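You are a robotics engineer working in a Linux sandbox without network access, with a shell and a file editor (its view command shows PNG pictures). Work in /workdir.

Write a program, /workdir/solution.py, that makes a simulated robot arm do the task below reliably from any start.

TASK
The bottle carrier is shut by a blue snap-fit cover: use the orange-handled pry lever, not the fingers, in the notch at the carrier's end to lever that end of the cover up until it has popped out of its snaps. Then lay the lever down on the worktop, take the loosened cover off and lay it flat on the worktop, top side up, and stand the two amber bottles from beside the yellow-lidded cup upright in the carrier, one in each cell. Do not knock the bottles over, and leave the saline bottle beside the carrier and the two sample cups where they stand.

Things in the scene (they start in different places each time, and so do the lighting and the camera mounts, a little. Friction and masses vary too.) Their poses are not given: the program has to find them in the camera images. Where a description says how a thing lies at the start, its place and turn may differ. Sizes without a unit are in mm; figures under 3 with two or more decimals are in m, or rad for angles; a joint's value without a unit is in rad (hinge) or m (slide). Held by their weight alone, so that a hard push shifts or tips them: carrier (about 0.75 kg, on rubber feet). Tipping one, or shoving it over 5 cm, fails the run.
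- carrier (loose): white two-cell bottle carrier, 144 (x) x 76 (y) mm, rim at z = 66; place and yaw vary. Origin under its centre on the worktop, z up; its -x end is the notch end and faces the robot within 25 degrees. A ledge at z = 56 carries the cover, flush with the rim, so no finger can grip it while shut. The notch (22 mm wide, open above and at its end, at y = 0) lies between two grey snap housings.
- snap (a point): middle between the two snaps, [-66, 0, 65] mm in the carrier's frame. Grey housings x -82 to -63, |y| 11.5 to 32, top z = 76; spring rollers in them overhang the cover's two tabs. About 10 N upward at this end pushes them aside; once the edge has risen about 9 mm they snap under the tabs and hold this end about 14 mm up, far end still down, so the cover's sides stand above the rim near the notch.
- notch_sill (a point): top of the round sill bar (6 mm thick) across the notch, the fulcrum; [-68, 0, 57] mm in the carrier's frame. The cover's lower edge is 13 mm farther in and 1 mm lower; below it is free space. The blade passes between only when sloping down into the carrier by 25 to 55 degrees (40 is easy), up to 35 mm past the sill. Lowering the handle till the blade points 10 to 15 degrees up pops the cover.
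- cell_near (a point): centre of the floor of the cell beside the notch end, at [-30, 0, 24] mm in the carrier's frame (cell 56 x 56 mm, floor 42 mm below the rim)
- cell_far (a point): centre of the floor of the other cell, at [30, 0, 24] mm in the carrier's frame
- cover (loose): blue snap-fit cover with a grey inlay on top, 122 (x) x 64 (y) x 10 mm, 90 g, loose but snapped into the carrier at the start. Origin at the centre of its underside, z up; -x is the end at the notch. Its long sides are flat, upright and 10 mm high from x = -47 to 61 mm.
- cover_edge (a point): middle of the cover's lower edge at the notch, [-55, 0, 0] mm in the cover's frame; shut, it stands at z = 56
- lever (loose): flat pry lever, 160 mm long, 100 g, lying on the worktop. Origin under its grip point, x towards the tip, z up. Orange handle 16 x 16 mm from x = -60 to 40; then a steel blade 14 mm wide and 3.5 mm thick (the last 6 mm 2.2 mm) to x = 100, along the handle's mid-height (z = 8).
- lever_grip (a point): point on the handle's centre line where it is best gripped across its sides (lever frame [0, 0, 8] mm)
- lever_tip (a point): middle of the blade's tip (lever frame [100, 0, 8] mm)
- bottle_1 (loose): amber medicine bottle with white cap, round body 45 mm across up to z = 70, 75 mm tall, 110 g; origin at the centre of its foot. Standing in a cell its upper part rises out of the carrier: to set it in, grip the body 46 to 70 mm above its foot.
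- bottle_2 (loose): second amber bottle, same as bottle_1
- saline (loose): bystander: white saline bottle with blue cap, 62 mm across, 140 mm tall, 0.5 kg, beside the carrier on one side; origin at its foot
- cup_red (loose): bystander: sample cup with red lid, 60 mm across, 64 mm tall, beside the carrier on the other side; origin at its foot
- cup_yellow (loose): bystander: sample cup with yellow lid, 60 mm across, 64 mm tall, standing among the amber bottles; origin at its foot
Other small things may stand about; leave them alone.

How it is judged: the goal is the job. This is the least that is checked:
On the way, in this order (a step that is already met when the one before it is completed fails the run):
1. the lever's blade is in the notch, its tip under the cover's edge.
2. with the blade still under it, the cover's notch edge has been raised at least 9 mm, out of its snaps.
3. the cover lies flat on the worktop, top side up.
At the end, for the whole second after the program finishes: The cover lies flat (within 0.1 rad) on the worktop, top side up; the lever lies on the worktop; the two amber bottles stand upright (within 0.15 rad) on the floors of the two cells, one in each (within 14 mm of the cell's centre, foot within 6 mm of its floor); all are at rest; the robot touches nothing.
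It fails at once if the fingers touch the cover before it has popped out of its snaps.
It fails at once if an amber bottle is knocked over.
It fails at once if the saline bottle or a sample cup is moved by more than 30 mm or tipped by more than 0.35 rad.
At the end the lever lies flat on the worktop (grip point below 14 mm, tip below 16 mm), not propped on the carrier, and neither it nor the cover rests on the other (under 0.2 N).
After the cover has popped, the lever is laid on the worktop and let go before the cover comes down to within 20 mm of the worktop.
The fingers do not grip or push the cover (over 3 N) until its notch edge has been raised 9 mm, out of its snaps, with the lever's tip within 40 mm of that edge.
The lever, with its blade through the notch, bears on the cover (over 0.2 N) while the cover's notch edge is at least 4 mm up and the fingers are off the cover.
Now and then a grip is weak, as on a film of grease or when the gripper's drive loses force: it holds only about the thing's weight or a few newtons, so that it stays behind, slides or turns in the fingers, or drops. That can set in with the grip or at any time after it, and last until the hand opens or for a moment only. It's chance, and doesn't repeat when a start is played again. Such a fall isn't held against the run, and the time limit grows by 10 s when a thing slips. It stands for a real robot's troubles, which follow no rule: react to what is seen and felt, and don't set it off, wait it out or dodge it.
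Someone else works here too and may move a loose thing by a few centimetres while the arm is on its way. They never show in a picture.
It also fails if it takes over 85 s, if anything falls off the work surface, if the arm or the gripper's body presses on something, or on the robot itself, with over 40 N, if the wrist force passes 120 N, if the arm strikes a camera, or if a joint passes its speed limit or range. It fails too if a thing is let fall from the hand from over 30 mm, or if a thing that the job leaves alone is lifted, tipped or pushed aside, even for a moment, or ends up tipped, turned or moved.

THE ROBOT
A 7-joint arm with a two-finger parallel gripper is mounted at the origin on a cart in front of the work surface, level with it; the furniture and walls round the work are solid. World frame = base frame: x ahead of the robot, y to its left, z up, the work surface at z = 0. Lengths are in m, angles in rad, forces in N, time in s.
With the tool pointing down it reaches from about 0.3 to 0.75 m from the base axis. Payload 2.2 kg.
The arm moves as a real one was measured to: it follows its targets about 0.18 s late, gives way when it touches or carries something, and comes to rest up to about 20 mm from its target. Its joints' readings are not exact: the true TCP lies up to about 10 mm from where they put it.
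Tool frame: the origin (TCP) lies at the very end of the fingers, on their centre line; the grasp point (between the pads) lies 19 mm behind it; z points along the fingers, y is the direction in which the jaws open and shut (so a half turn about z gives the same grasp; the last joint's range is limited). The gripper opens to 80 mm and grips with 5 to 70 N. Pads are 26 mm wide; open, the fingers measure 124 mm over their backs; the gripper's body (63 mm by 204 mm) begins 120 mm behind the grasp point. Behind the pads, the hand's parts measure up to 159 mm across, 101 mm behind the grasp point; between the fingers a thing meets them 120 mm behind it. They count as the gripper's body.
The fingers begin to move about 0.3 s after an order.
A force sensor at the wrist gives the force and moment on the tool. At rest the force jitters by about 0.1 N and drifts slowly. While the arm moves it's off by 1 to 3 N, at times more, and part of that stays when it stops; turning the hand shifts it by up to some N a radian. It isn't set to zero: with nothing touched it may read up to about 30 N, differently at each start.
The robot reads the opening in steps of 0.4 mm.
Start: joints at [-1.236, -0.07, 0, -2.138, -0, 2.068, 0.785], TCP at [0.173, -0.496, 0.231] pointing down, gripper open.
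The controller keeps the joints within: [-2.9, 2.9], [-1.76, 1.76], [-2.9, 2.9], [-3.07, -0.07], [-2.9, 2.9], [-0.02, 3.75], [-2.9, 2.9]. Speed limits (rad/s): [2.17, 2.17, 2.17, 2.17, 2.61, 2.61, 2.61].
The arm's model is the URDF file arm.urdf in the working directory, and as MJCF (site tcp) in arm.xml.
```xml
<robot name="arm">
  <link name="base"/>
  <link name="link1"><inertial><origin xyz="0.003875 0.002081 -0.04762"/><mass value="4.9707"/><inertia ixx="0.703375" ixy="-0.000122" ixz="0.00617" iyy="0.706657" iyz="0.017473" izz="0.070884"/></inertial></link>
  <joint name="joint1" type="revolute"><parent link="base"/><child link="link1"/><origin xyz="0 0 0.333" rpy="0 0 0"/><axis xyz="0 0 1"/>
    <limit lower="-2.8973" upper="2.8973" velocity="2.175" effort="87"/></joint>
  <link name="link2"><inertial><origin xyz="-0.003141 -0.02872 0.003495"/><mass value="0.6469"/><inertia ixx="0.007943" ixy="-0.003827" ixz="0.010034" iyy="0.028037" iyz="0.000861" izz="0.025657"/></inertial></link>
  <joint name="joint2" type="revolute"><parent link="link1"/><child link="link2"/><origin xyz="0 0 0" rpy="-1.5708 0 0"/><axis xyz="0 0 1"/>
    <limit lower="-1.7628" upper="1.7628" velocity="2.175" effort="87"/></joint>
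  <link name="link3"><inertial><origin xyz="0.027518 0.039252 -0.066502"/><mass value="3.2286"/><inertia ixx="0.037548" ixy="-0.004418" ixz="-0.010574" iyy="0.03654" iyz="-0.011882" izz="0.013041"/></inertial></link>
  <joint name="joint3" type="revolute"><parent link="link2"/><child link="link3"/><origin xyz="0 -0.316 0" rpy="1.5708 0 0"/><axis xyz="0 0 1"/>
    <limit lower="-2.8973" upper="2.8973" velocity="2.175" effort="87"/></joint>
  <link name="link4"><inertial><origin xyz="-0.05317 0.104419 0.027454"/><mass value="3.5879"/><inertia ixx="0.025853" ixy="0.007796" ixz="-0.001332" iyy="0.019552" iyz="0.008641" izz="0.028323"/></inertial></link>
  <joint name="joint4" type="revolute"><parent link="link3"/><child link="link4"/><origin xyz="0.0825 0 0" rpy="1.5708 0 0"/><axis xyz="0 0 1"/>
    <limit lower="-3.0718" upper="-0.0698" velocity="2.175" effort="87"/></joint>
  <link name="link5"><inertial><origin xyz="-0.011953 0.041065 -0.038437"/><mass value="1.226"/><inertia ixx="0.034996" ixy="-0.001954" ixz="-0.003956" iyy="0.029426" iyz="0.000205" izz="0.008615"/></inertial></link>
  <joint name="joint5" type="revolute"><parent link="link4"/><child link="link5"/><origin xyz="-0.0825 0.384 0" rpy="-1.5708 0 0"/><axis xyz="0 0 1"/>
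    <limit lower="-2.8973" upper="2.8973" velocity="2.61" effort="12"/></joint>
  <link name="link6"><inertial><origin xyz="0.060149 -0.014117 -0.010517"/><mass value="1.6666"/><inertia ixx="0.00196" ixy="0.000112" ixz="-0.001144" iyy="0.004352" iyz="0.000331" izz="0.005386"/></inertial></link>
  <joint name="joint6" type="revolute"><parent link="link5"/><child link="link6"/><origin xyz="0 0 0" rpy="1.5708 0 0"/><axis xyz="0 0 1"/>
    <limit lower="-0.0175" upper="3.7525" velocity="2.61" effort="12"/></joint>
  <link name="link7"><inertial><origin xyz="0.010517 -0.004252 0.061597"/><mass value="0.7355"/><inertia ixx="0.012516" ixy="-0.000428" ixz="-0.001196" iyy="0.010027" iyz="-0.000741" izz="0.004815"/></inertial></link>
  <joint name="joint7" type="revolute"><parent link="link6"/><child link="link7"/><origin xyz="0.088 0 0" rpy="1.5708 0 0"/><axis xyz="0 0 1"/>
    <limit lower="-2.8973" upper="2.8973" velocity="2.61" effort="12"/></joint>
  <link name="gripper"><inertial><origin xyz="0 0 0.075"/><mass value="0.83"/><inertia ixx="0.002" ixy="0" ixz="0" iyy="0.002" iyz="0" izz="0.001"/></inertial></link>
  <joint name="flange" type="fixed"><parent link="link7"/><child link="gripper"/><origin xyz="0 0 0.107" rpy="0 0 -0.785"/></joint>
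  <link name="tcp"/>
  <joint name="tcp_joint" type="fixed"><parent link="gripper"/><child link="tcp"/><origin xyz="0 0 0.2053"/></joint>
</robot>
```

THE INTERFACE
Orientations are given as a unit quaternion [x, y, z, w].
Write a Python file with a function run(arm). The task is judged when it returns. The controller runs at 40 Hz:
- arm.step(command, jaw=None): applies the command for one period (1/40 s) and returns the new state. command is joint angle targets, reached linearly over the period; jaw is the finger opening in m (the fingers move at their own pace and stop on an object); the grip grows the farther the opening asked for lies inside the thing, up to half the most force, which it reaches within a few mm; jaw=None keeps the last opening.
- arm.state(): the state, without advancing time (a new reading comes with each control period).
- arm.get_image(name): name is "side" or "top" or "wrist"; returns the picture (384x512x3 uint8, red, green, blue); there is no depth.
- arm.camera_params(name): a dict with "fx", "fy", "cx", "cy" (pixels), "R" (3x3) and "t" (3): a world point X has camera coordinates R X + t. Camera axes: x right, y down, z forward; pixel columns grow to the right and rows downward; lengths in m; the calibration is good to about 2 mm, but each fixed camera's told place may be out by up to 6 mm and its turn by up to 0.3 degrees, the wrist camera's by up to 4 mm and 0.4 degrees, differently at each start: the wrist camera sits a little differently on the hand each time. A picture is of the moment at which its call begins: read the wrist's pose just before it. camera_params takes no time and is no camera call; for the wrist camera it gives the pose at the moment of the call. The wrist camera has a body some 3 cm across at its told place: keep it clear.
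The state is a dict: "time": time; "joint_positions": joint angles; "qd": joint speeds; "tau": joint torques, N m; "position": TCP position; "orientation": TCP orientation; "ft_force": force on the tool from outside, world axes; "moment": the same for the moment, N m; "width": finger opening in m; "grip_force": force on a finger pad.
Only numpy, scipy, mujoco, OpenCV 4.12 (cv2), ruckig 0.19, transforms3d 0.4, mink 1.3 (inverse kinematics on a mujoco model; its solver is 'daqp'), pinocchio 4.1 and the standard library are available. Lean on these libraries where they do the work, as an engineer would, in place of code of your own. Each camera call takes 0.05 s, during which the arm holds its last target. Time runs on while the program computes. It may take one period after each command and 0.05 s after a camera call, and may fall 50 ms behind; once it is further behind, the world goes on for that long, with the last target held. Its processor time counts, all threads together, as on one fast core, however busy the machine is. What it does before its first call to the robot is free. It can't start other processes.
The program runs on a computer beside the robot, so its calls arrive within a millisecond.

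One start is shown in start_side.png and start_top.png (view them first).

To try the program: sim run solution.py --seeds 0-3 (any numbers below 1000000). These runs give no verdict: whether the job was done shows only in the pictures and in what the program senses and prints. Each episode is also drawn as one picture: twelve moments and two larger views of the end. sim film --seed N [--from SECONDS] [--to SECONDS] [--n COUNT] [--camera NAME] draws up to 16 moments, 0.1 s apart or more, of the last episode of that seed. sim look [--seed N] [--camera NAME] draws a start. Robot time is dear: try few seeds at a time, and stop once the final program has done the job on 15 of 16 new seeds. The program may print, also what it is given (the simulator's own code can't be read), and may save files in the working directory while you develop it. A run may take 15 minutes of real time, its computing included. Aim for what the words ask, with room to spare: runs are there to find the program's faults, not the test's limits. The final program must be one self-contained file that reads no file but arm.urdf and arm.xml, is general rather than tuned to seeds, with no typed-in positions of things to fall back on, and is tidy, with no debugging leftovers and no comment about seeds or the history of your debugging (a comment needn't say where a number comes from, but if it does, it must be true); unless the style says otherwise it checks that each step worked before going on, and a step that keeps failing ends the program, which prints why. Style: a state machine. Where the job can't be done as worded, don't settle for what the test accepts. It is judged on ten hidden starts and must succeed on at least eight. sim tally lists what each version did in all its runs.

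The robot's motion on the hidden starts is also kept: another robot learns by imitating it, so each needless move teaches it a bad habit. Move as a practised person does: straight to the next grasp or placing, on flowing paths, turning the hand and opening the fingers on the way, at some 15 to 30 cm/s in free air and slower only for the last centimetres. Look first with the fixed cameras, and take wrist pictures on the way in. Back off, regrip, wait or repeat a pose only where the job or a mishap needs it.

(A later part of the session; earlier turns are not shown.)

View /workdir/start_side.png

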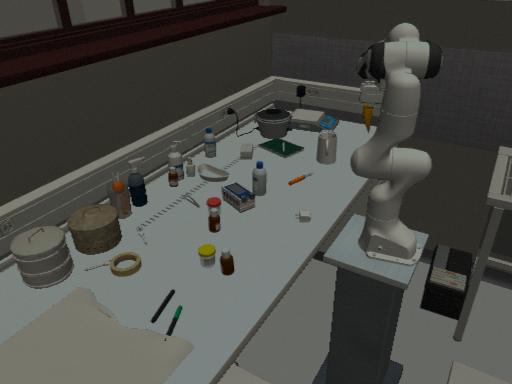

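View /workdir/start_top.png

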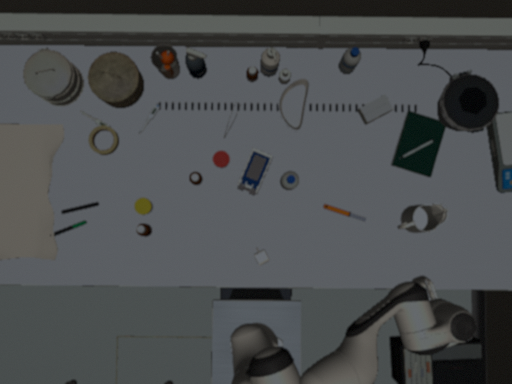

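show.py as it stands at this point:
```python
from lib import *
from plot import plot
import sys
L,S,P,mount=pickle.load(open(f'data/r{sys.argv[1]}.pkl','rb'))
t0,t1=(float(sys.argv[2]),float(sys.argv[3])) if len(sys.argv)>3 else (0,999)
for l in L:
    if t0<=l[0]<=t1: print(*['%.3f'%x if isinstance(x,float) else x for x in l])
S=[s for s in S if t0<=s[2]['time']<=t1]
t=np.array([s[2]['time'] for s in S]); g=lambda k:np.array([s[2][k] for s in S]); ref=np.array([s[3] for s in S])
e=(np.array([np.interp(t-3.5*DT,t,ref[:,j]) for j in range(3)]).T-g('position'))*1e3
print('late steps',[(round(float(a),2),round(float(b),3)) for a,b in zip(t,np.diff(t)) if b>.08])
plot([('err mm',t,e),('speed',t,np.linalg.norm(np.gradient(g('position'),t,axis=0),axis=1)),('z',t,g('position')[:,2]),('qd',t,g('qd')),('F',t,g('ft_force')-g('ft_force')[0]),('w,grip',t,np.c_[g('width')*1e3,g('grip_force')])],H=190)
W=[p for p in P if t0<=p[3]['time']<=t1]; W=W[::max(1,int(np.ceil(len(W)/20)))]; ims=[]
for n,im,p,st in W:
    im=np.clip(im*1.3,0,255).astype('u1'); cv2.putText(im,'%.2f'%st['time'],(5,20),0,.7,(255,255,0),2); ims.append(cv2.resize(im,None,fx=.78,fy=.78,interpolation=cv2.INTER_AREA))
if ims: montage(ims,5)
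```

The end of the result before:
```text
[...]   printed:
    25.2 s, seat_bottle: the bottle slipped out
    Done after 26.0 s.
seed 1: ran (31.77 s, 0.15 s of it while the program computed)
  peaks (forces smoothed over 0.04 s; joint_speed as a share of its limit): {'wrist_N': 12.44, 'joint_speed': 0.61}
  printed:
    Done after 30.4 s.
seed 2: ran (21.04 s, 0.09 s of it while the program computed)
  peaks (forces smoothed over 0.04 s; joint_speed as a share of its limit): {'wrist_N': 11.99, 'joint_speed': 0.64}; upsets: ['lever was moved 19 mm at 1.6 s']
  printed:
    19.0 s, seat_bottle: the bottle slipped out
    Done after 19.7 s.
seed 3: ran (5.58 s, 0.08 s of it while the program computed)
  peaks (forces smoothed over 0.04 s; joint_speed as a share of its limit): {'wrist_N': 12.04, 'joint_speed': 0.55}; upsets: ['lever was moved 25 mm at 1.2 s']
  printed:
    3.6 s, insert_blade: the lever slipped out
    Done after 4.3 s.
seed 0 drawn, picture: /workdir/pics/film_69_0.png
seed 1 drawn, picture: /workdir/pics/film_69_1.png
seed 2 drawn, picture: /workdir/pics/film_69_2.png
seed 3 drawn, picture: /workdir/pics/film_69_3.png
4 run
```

```bash
cd /workdir; python show.py 3; cp pics/p.png pics/p3.png; python show.py 0 | grep -v held | tail -42; python show.py 2 | tail -32;cp pics/p.png pics/p2.png;  python show.py 1 12 31
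```

View /workdir/pics/m.png

View /workdir/pics/p2.png

View /workdir/pics/p3.png

```text
0.000 state survey 0.000
0.225 state take_lever 0.225
0.608 locate orange 0.561 0.704 [ 0.4951 -0.3083  0.      1.4148 -0.      0.    ]
0.883 locate orange 0.732 0.559 [ 0.4989 -0.3065  0.      1.413  -0.      0.    ]
1.158 locate orange 0.970 0.905 [ 0.5034 -0.3053  0.      1.425  -0.      0.    ]
1.433 locate orange 0.935 0.889 [ 0.494  -0.2827  0.      1.4216 -0.      0.    ]
1.708 locate orange 0.952 0.885 [ 0.4965 -0.2811  0.      1.4206 -0.      0.    ]
1.983 locate orange 1.000 1.000 [ 0.4993 -0.2793 -0.0063  1.4174 -0.      0.    ]
2.258 locate orange 0.917 1.000 [ 0.5006 -0.2792 -0.0034  1.4169 -0.      0.    ]
3.108 grip 0.014 35.013 [-0.0086 -0.0004 -0.004  -0.0034  0.0011 -0.0005]
3.108 state insert_blade 3.108
3.483 held 1.000 [-0.0066  0.0001 -0.0077  0.0005 -0.0019 -0.0005]
3.483 locate blue 0.000 0.000 [ 0.5568  0.0292  0.056   0.0653 -0.      0.    ]
3.558 state abort 3.558
late steps [(0.17, 0.158)]
7.392 rise 1.000 [ 0.5037 -0.0697  0.0556 -0.3801  0.0226  0.    ] 2.618
7.667 rise 1.000 [ 0.5043 -0.0682  0.0559 -0.3792  0.0278  0.    ] 3.228
7.942 rise 1.000 [ 0.5047 -0.0663  0.0571 -0.3795  0.0466  0.    ] 5.408
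8.217 rise 1.000 [ 0.505  -0.0646  0.0583 -0.3777  0.0667  0.0001] 7.728
8.492 rise 1.000 [ 0.5046 -0.0628  0.062  -0.3774  0.1264  0.0001] 14.627
9.017 rise 1.000 [ 0.504  -0.0613  0.0626 -0.3671  0.1328  0.0014] 15.357
9.017 state lay_lever 9.017
11.292 landed True -0.003 [-2.6825  2.6444  5.6855]
11.692 state take_cover 11.692
12.092 locate blue 0.111 0.119 [ 0.4886 -0.0796  0.0624 -0.6531  0.1314 -0.0205]
12.367 locate blue 0.611 0.783 [ 0.5025 -0.0656  0.0605 -0.3559  0.1299  0.0029]
12.642 locate blue 0.955 1.000 [ 0.503  -0.0691  0.0621 -0.3636  0.1254  0.0019]
12.917 locate blue 0.977 1.000 [ 0.5041 -0.0694  0.0616 -0.3789  0.1228  0.    ]
13.642 grip 0.061 34.996 [ 0.0225 -0.0003 -0.0053 -0.002   0.1221  0.0005]
13.642 state lay_cover 13.642
15.742 landed True -0.002 [ 0.9534 -1.0914  3.622 ]
16.142 state take_bottle 16.142
16.142 choice -0.379 0.024
16.517 bottle 0.875 0.902 [ 0.5787  0.2257 -0.0003  0.     -0.      0.    ]
16.792 bottle 1.000 0.976 [ 0.5801  0.2242 -0.0009  0.     -0.      0.    ]
17.067 bottle 0.982 1.000 [ 0.5813  0.2208 -0.0021  0.     -0.      0.    ]
17.342 bottle 0.972 1.000 [ 0.5814  0.2186 -0.0027  0.     -0.      0.    ]
17.617 bottle 0.999 0.976 [ 0.5807  0.2193 -0.0025  0.     -0.      0.    ]
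18.317 grip 0.040 35.457 [-0.0002  0.0001 -0.052   0.3805 -0.0002  0.0015]
18.317 state seat_bottle 18.317
20.867 landed True -0.000 [0.4467 1.6035 4.2721]
21.292 state take_bottle 21.292
21.292 choice -0.379 0.020
21.667 bottle 0.000 0.000 [ 0.4051  0.3734  0.      0.     -0.      0.    ]
21.942 bottle 0.000 0.000 [ 0.4051  0.3734  0.      0.     -0.      0.    ]
22.217 bottle 0.000 0.000 [ 0.4051  0.3734  0.      0.     -0.      0.    ]
22.492 bottle 0.062 0.000 [ 0.4259  0.335   0.      0.     -0.      0.    ]
22.767 bottle 0.062 0.163 [ 0.4156  0.3647 -0.0001  0.     -0.      0.    ]
23.042 bottle 0.152 0.118 [ 0.4156  0.3819  0.0001  0.     -0.      0.    ]
23.317 bottle 0.159 0.045 [ 0.4226  0.3359 -0.      0.     -0.      0.    ]
23.592 bottle 0.848 1.000 [ 0.4083  0.3647 -0.0006  0.     -0.      0.    ]
23.867 bottle 1.000 1.000 [ 0.4081  0.3652 -0.0019  0.     -0.      0.    ]
24.142 bottle 1.000 1.000 [ 0.4068  0.3661 -0.0021  0.     -0.      0.    ]
24.842 grip 0.040 35.483 [ 0.0002 -0.0001 -0.0516  0.3801 -0.0008  0.0007]
24.842 state seat_bottle 24.842
25.242 state abort 25.242
late steps [(0.17, 0.167)]
10.417 held 0.952 [-0.0077  0.     -0.0035 -0.0042 -0.0021 -0.0007]
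10.692 held 0.929 [-0.0077  0.     -0.0035 -0.0043 -0.0023 -0.0007]
10.967 held 0.905 [-0.0077  0.     -0.0035 -0.0041 -0.0012 -0.0007]
11.242 held 0.952 [-0.0077 -0.     -0.0035 -0.0041 -0.0022 -0.0007]
11.392 landed True -0.003 [-1.8402 -1.0128  3.3509]
11.792 state take_cover 11.792
12.192 locate blue 0.000 0.000 [ 0.6365 -0.0316  0.0606 -0.3187  0.1165  0.0011]
12.467 locate blue 0.049 0.089 [ 0.6279 -0.0338  0.0621 -0.3701  0.1169 -0.0049]
12.742 locate blue 0.724 1.000 [ 0.6371 -0.0373  0.062  -0.3258  0.1154  0.0002]
13.017 locate blue 1.000 1.000 [ 0.6378 -0.0396  0.063  -0.3313  0.1125 -0.0004]
13.292 locate blue 1.000 1.000 [ 0.6367 -0.0395  0.0608 -0.3299  0.11   -0.0002]
13.892 grip 0.061 34.995 [ 0.0218  0.     -0.0068  0.0007  0.1098  0.0007]
13.892 state lay_cover 13.892
14.267 held 1.000 [ 0.0213  0.     -0.0068  0.0029  0.1118  0.0003]
14.542 held 1.000 [ 0.0212 -0.0001 -0.0068  0.0016  0.1196 -0.0012]
14.817 held 1.000 [ 0.0213 -0.0001 -0.0069  0.0019  0.1046 -0.0003]
15.092 held 1.000 [ 0.0212 -0.     -0.0069  0.0012  0.1226 -0.0001]
15.367 held 1.000 [ 0.0213 -0.0001 -0.0071  0.0014  0.1191 -0.0002]
15.642 held 1.000 [ 0.0212 -0.0001 -0.007   0.0014  0.1195 -0.0001]
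15.917 held 1.000 [ 0.0212 -0.0001 -0.0071  0.0015  0.1188 -0.0001]
16.017 landed True -0.002 [ 0.3409 -2.0782  3.0834]
16.417 state take_bottle 16.417
16.417 choice -0.330 0.024
16.792 bottle 0.938 0.976 [ 0.6463  0.2783 -0.0011  0.     -0.      0.    ]
17.067 bottle 1.000 1.000 [ 0.6476  0.277  -0.0028  0.     -0.      0.    ]
17.342 bottle 0.938 1.000 [ 0.6491  0.2733 -0.0039  0.     -0.      0.    ]
17.617 bottle 0.990 1.000 [ 0.6485  0.2716 -0.0039  0.     -0.      0.    ]
17.892 bottle 1.000 1.000 [ 0.6478  0.2725 -0.0031  0.     -0.      0.    ]
18.592 grip 0.039 30.492 [-0.0007  0.0007 -0.0519  0.332  -0.0001  0.0018]
18.592 state seat_bottle 18.592
19.017 state abort 19.017
late steps [(0.17, 0.167)]
12.100 locate blue 0.000 0.000 [ 0.5953 -0.0102  0.0615  0.3585  0.0988 -0.0014]
12.375 locate blue 0.633 1.000 [ 0.5956 -0.0139  0.0607  0.3627  0.0992 -0.001 ]
12.650 locate blue 1.000 1.000 [ 0.5961 -0.0161  0.0606  0.3603  0.1001 -0.0012]
12.925 locate blue 1.000 1.000 [ 0.5964 -0.0165  0.0609  0.3592  0.1013 -0.0013]
13.500 grip 0.061 34.999 [ 0.022  -0.0002 -0.0071 -0.0008  0.0996  0.0016]
13.500 state lay_cover 13.500
13.875 held 1.000 [ 0.022   0.0001 -0.0075  0.0023  0.1194  0.    ]
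14.150 held 1.000 [ 0.022   0.0001 -0.0076  0.0022  0.123  -0.0004]
14.425 held 1.000 [ 0.0219  0.0001 -0.0076  0.0018  0.1225 -0.0004]
14.700 held 1.000 [ 0.022   0.0001 -0.0075  0.0022  0.1232 -0.0004]
14.975 held 1.000 [ 0.022   0.0001 -0.0076  0.0021  0.1234 -0.0005]
15.250 held 1.000 [ 0.022   0.     -0.0075  0.002   0.1234 -0.0005]
15.525 held 1.000 [ 0.0219  0.     -0.0076  0.0021  0.1255 -0.0003]
15.800 landed True -0.002 [-0.9941  0.154   3.6664]
16.200 state take_bottle 16.200
16.200 choice 0.359 0.024
16.575 bottle 0.384 1.000 [ 0.5166  0.2716 -0.0004  0.     -0.      0.    ]
16.850 bottle 0.971 0.976 [ 0.5179  0.2703 -0.0011  0.     -0.      0.    ]
17.125 bottle 0.947 1.000 [ 0.5207  0.2673 -0.0026  0.     -0.      0.    ]
17.400 bottle 0.986 1.000 [ 0.5206  0.2646 -0.0031  0.     -0.      0.    ]
17.675 bottle 0.996 1.000 [ 0.5202  0.2652 -0.0028  0.     -0.      0.    ]
17.950 bottle 1.000 1.000 [ 0.5202  0.2647 -0.0033  0.     -0.      0.    ]
18.225 bottle 0.989 1.000 [ 0.5198  0.2653 -0.0033  0.     -0.      0.    ]
18.900 grip 0.040 35.059 [-0.      0.0013 -0.0505 -0.3562 -0.0004  0.002 ]
18.900 state seat_bottle 18.900
21.600 landed True -0.002 [-1.0021  1.2099  3.0881]
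22.025 state take_bottle 22.025
22.025 choice 0.359 0.020
22.400 bottle 0.000 0.000 [ 0.5399  0.4703  0.      0.     -0.      0.    ]
22.675 bottle 0.000 0.000 [ 0.5399  0.4703  0.      0.     -0.      0.    ]
22.950 bottle 0.000 0.000 [ 0.5399  0.4703  0.      0.     -0.      0.    ]
23.225 bottle 0.000 0.000 [ 0.5399  0.4703  0.      0.     -0.      0.    ]
23.500 bottle 0.575 0.882 [ 0.5521  0.4424 -0.0003  0.     -0.      0.    ]
23.775 bottle 0.986 1.000 [ 0.5516  0.4457 -0.0019  0.     -0.      0.    ]
24.050 bottle 0.989 1.000 [ 0.5513  0.4484 -0.0036  0.     -0.      0.    ]
24.325 bottle 1.000 1.000 [ 0.5517  0.4494 -0.0035  0.     -0.      0.    ]
24.600 bottle 0.995 1.000 [ 0.5518  0.4499 -0.0026  0.     -0.      0.    ]
24.875 bottle 0.989 1.000 [ 0.5509  0.4509 -0.002   0.     -0.      0.    ]
25.575 grip 0.040 35.218 [ 0.0001 -0.0009 -0.0513 -0.3604 -0.0022 -0.0012]
25.575 state seat_bottle 25.575
29.000 landed True -0.001 [-0.2662  1.0316  4.0249]
29.425 state finish 29.425
late steps []
```

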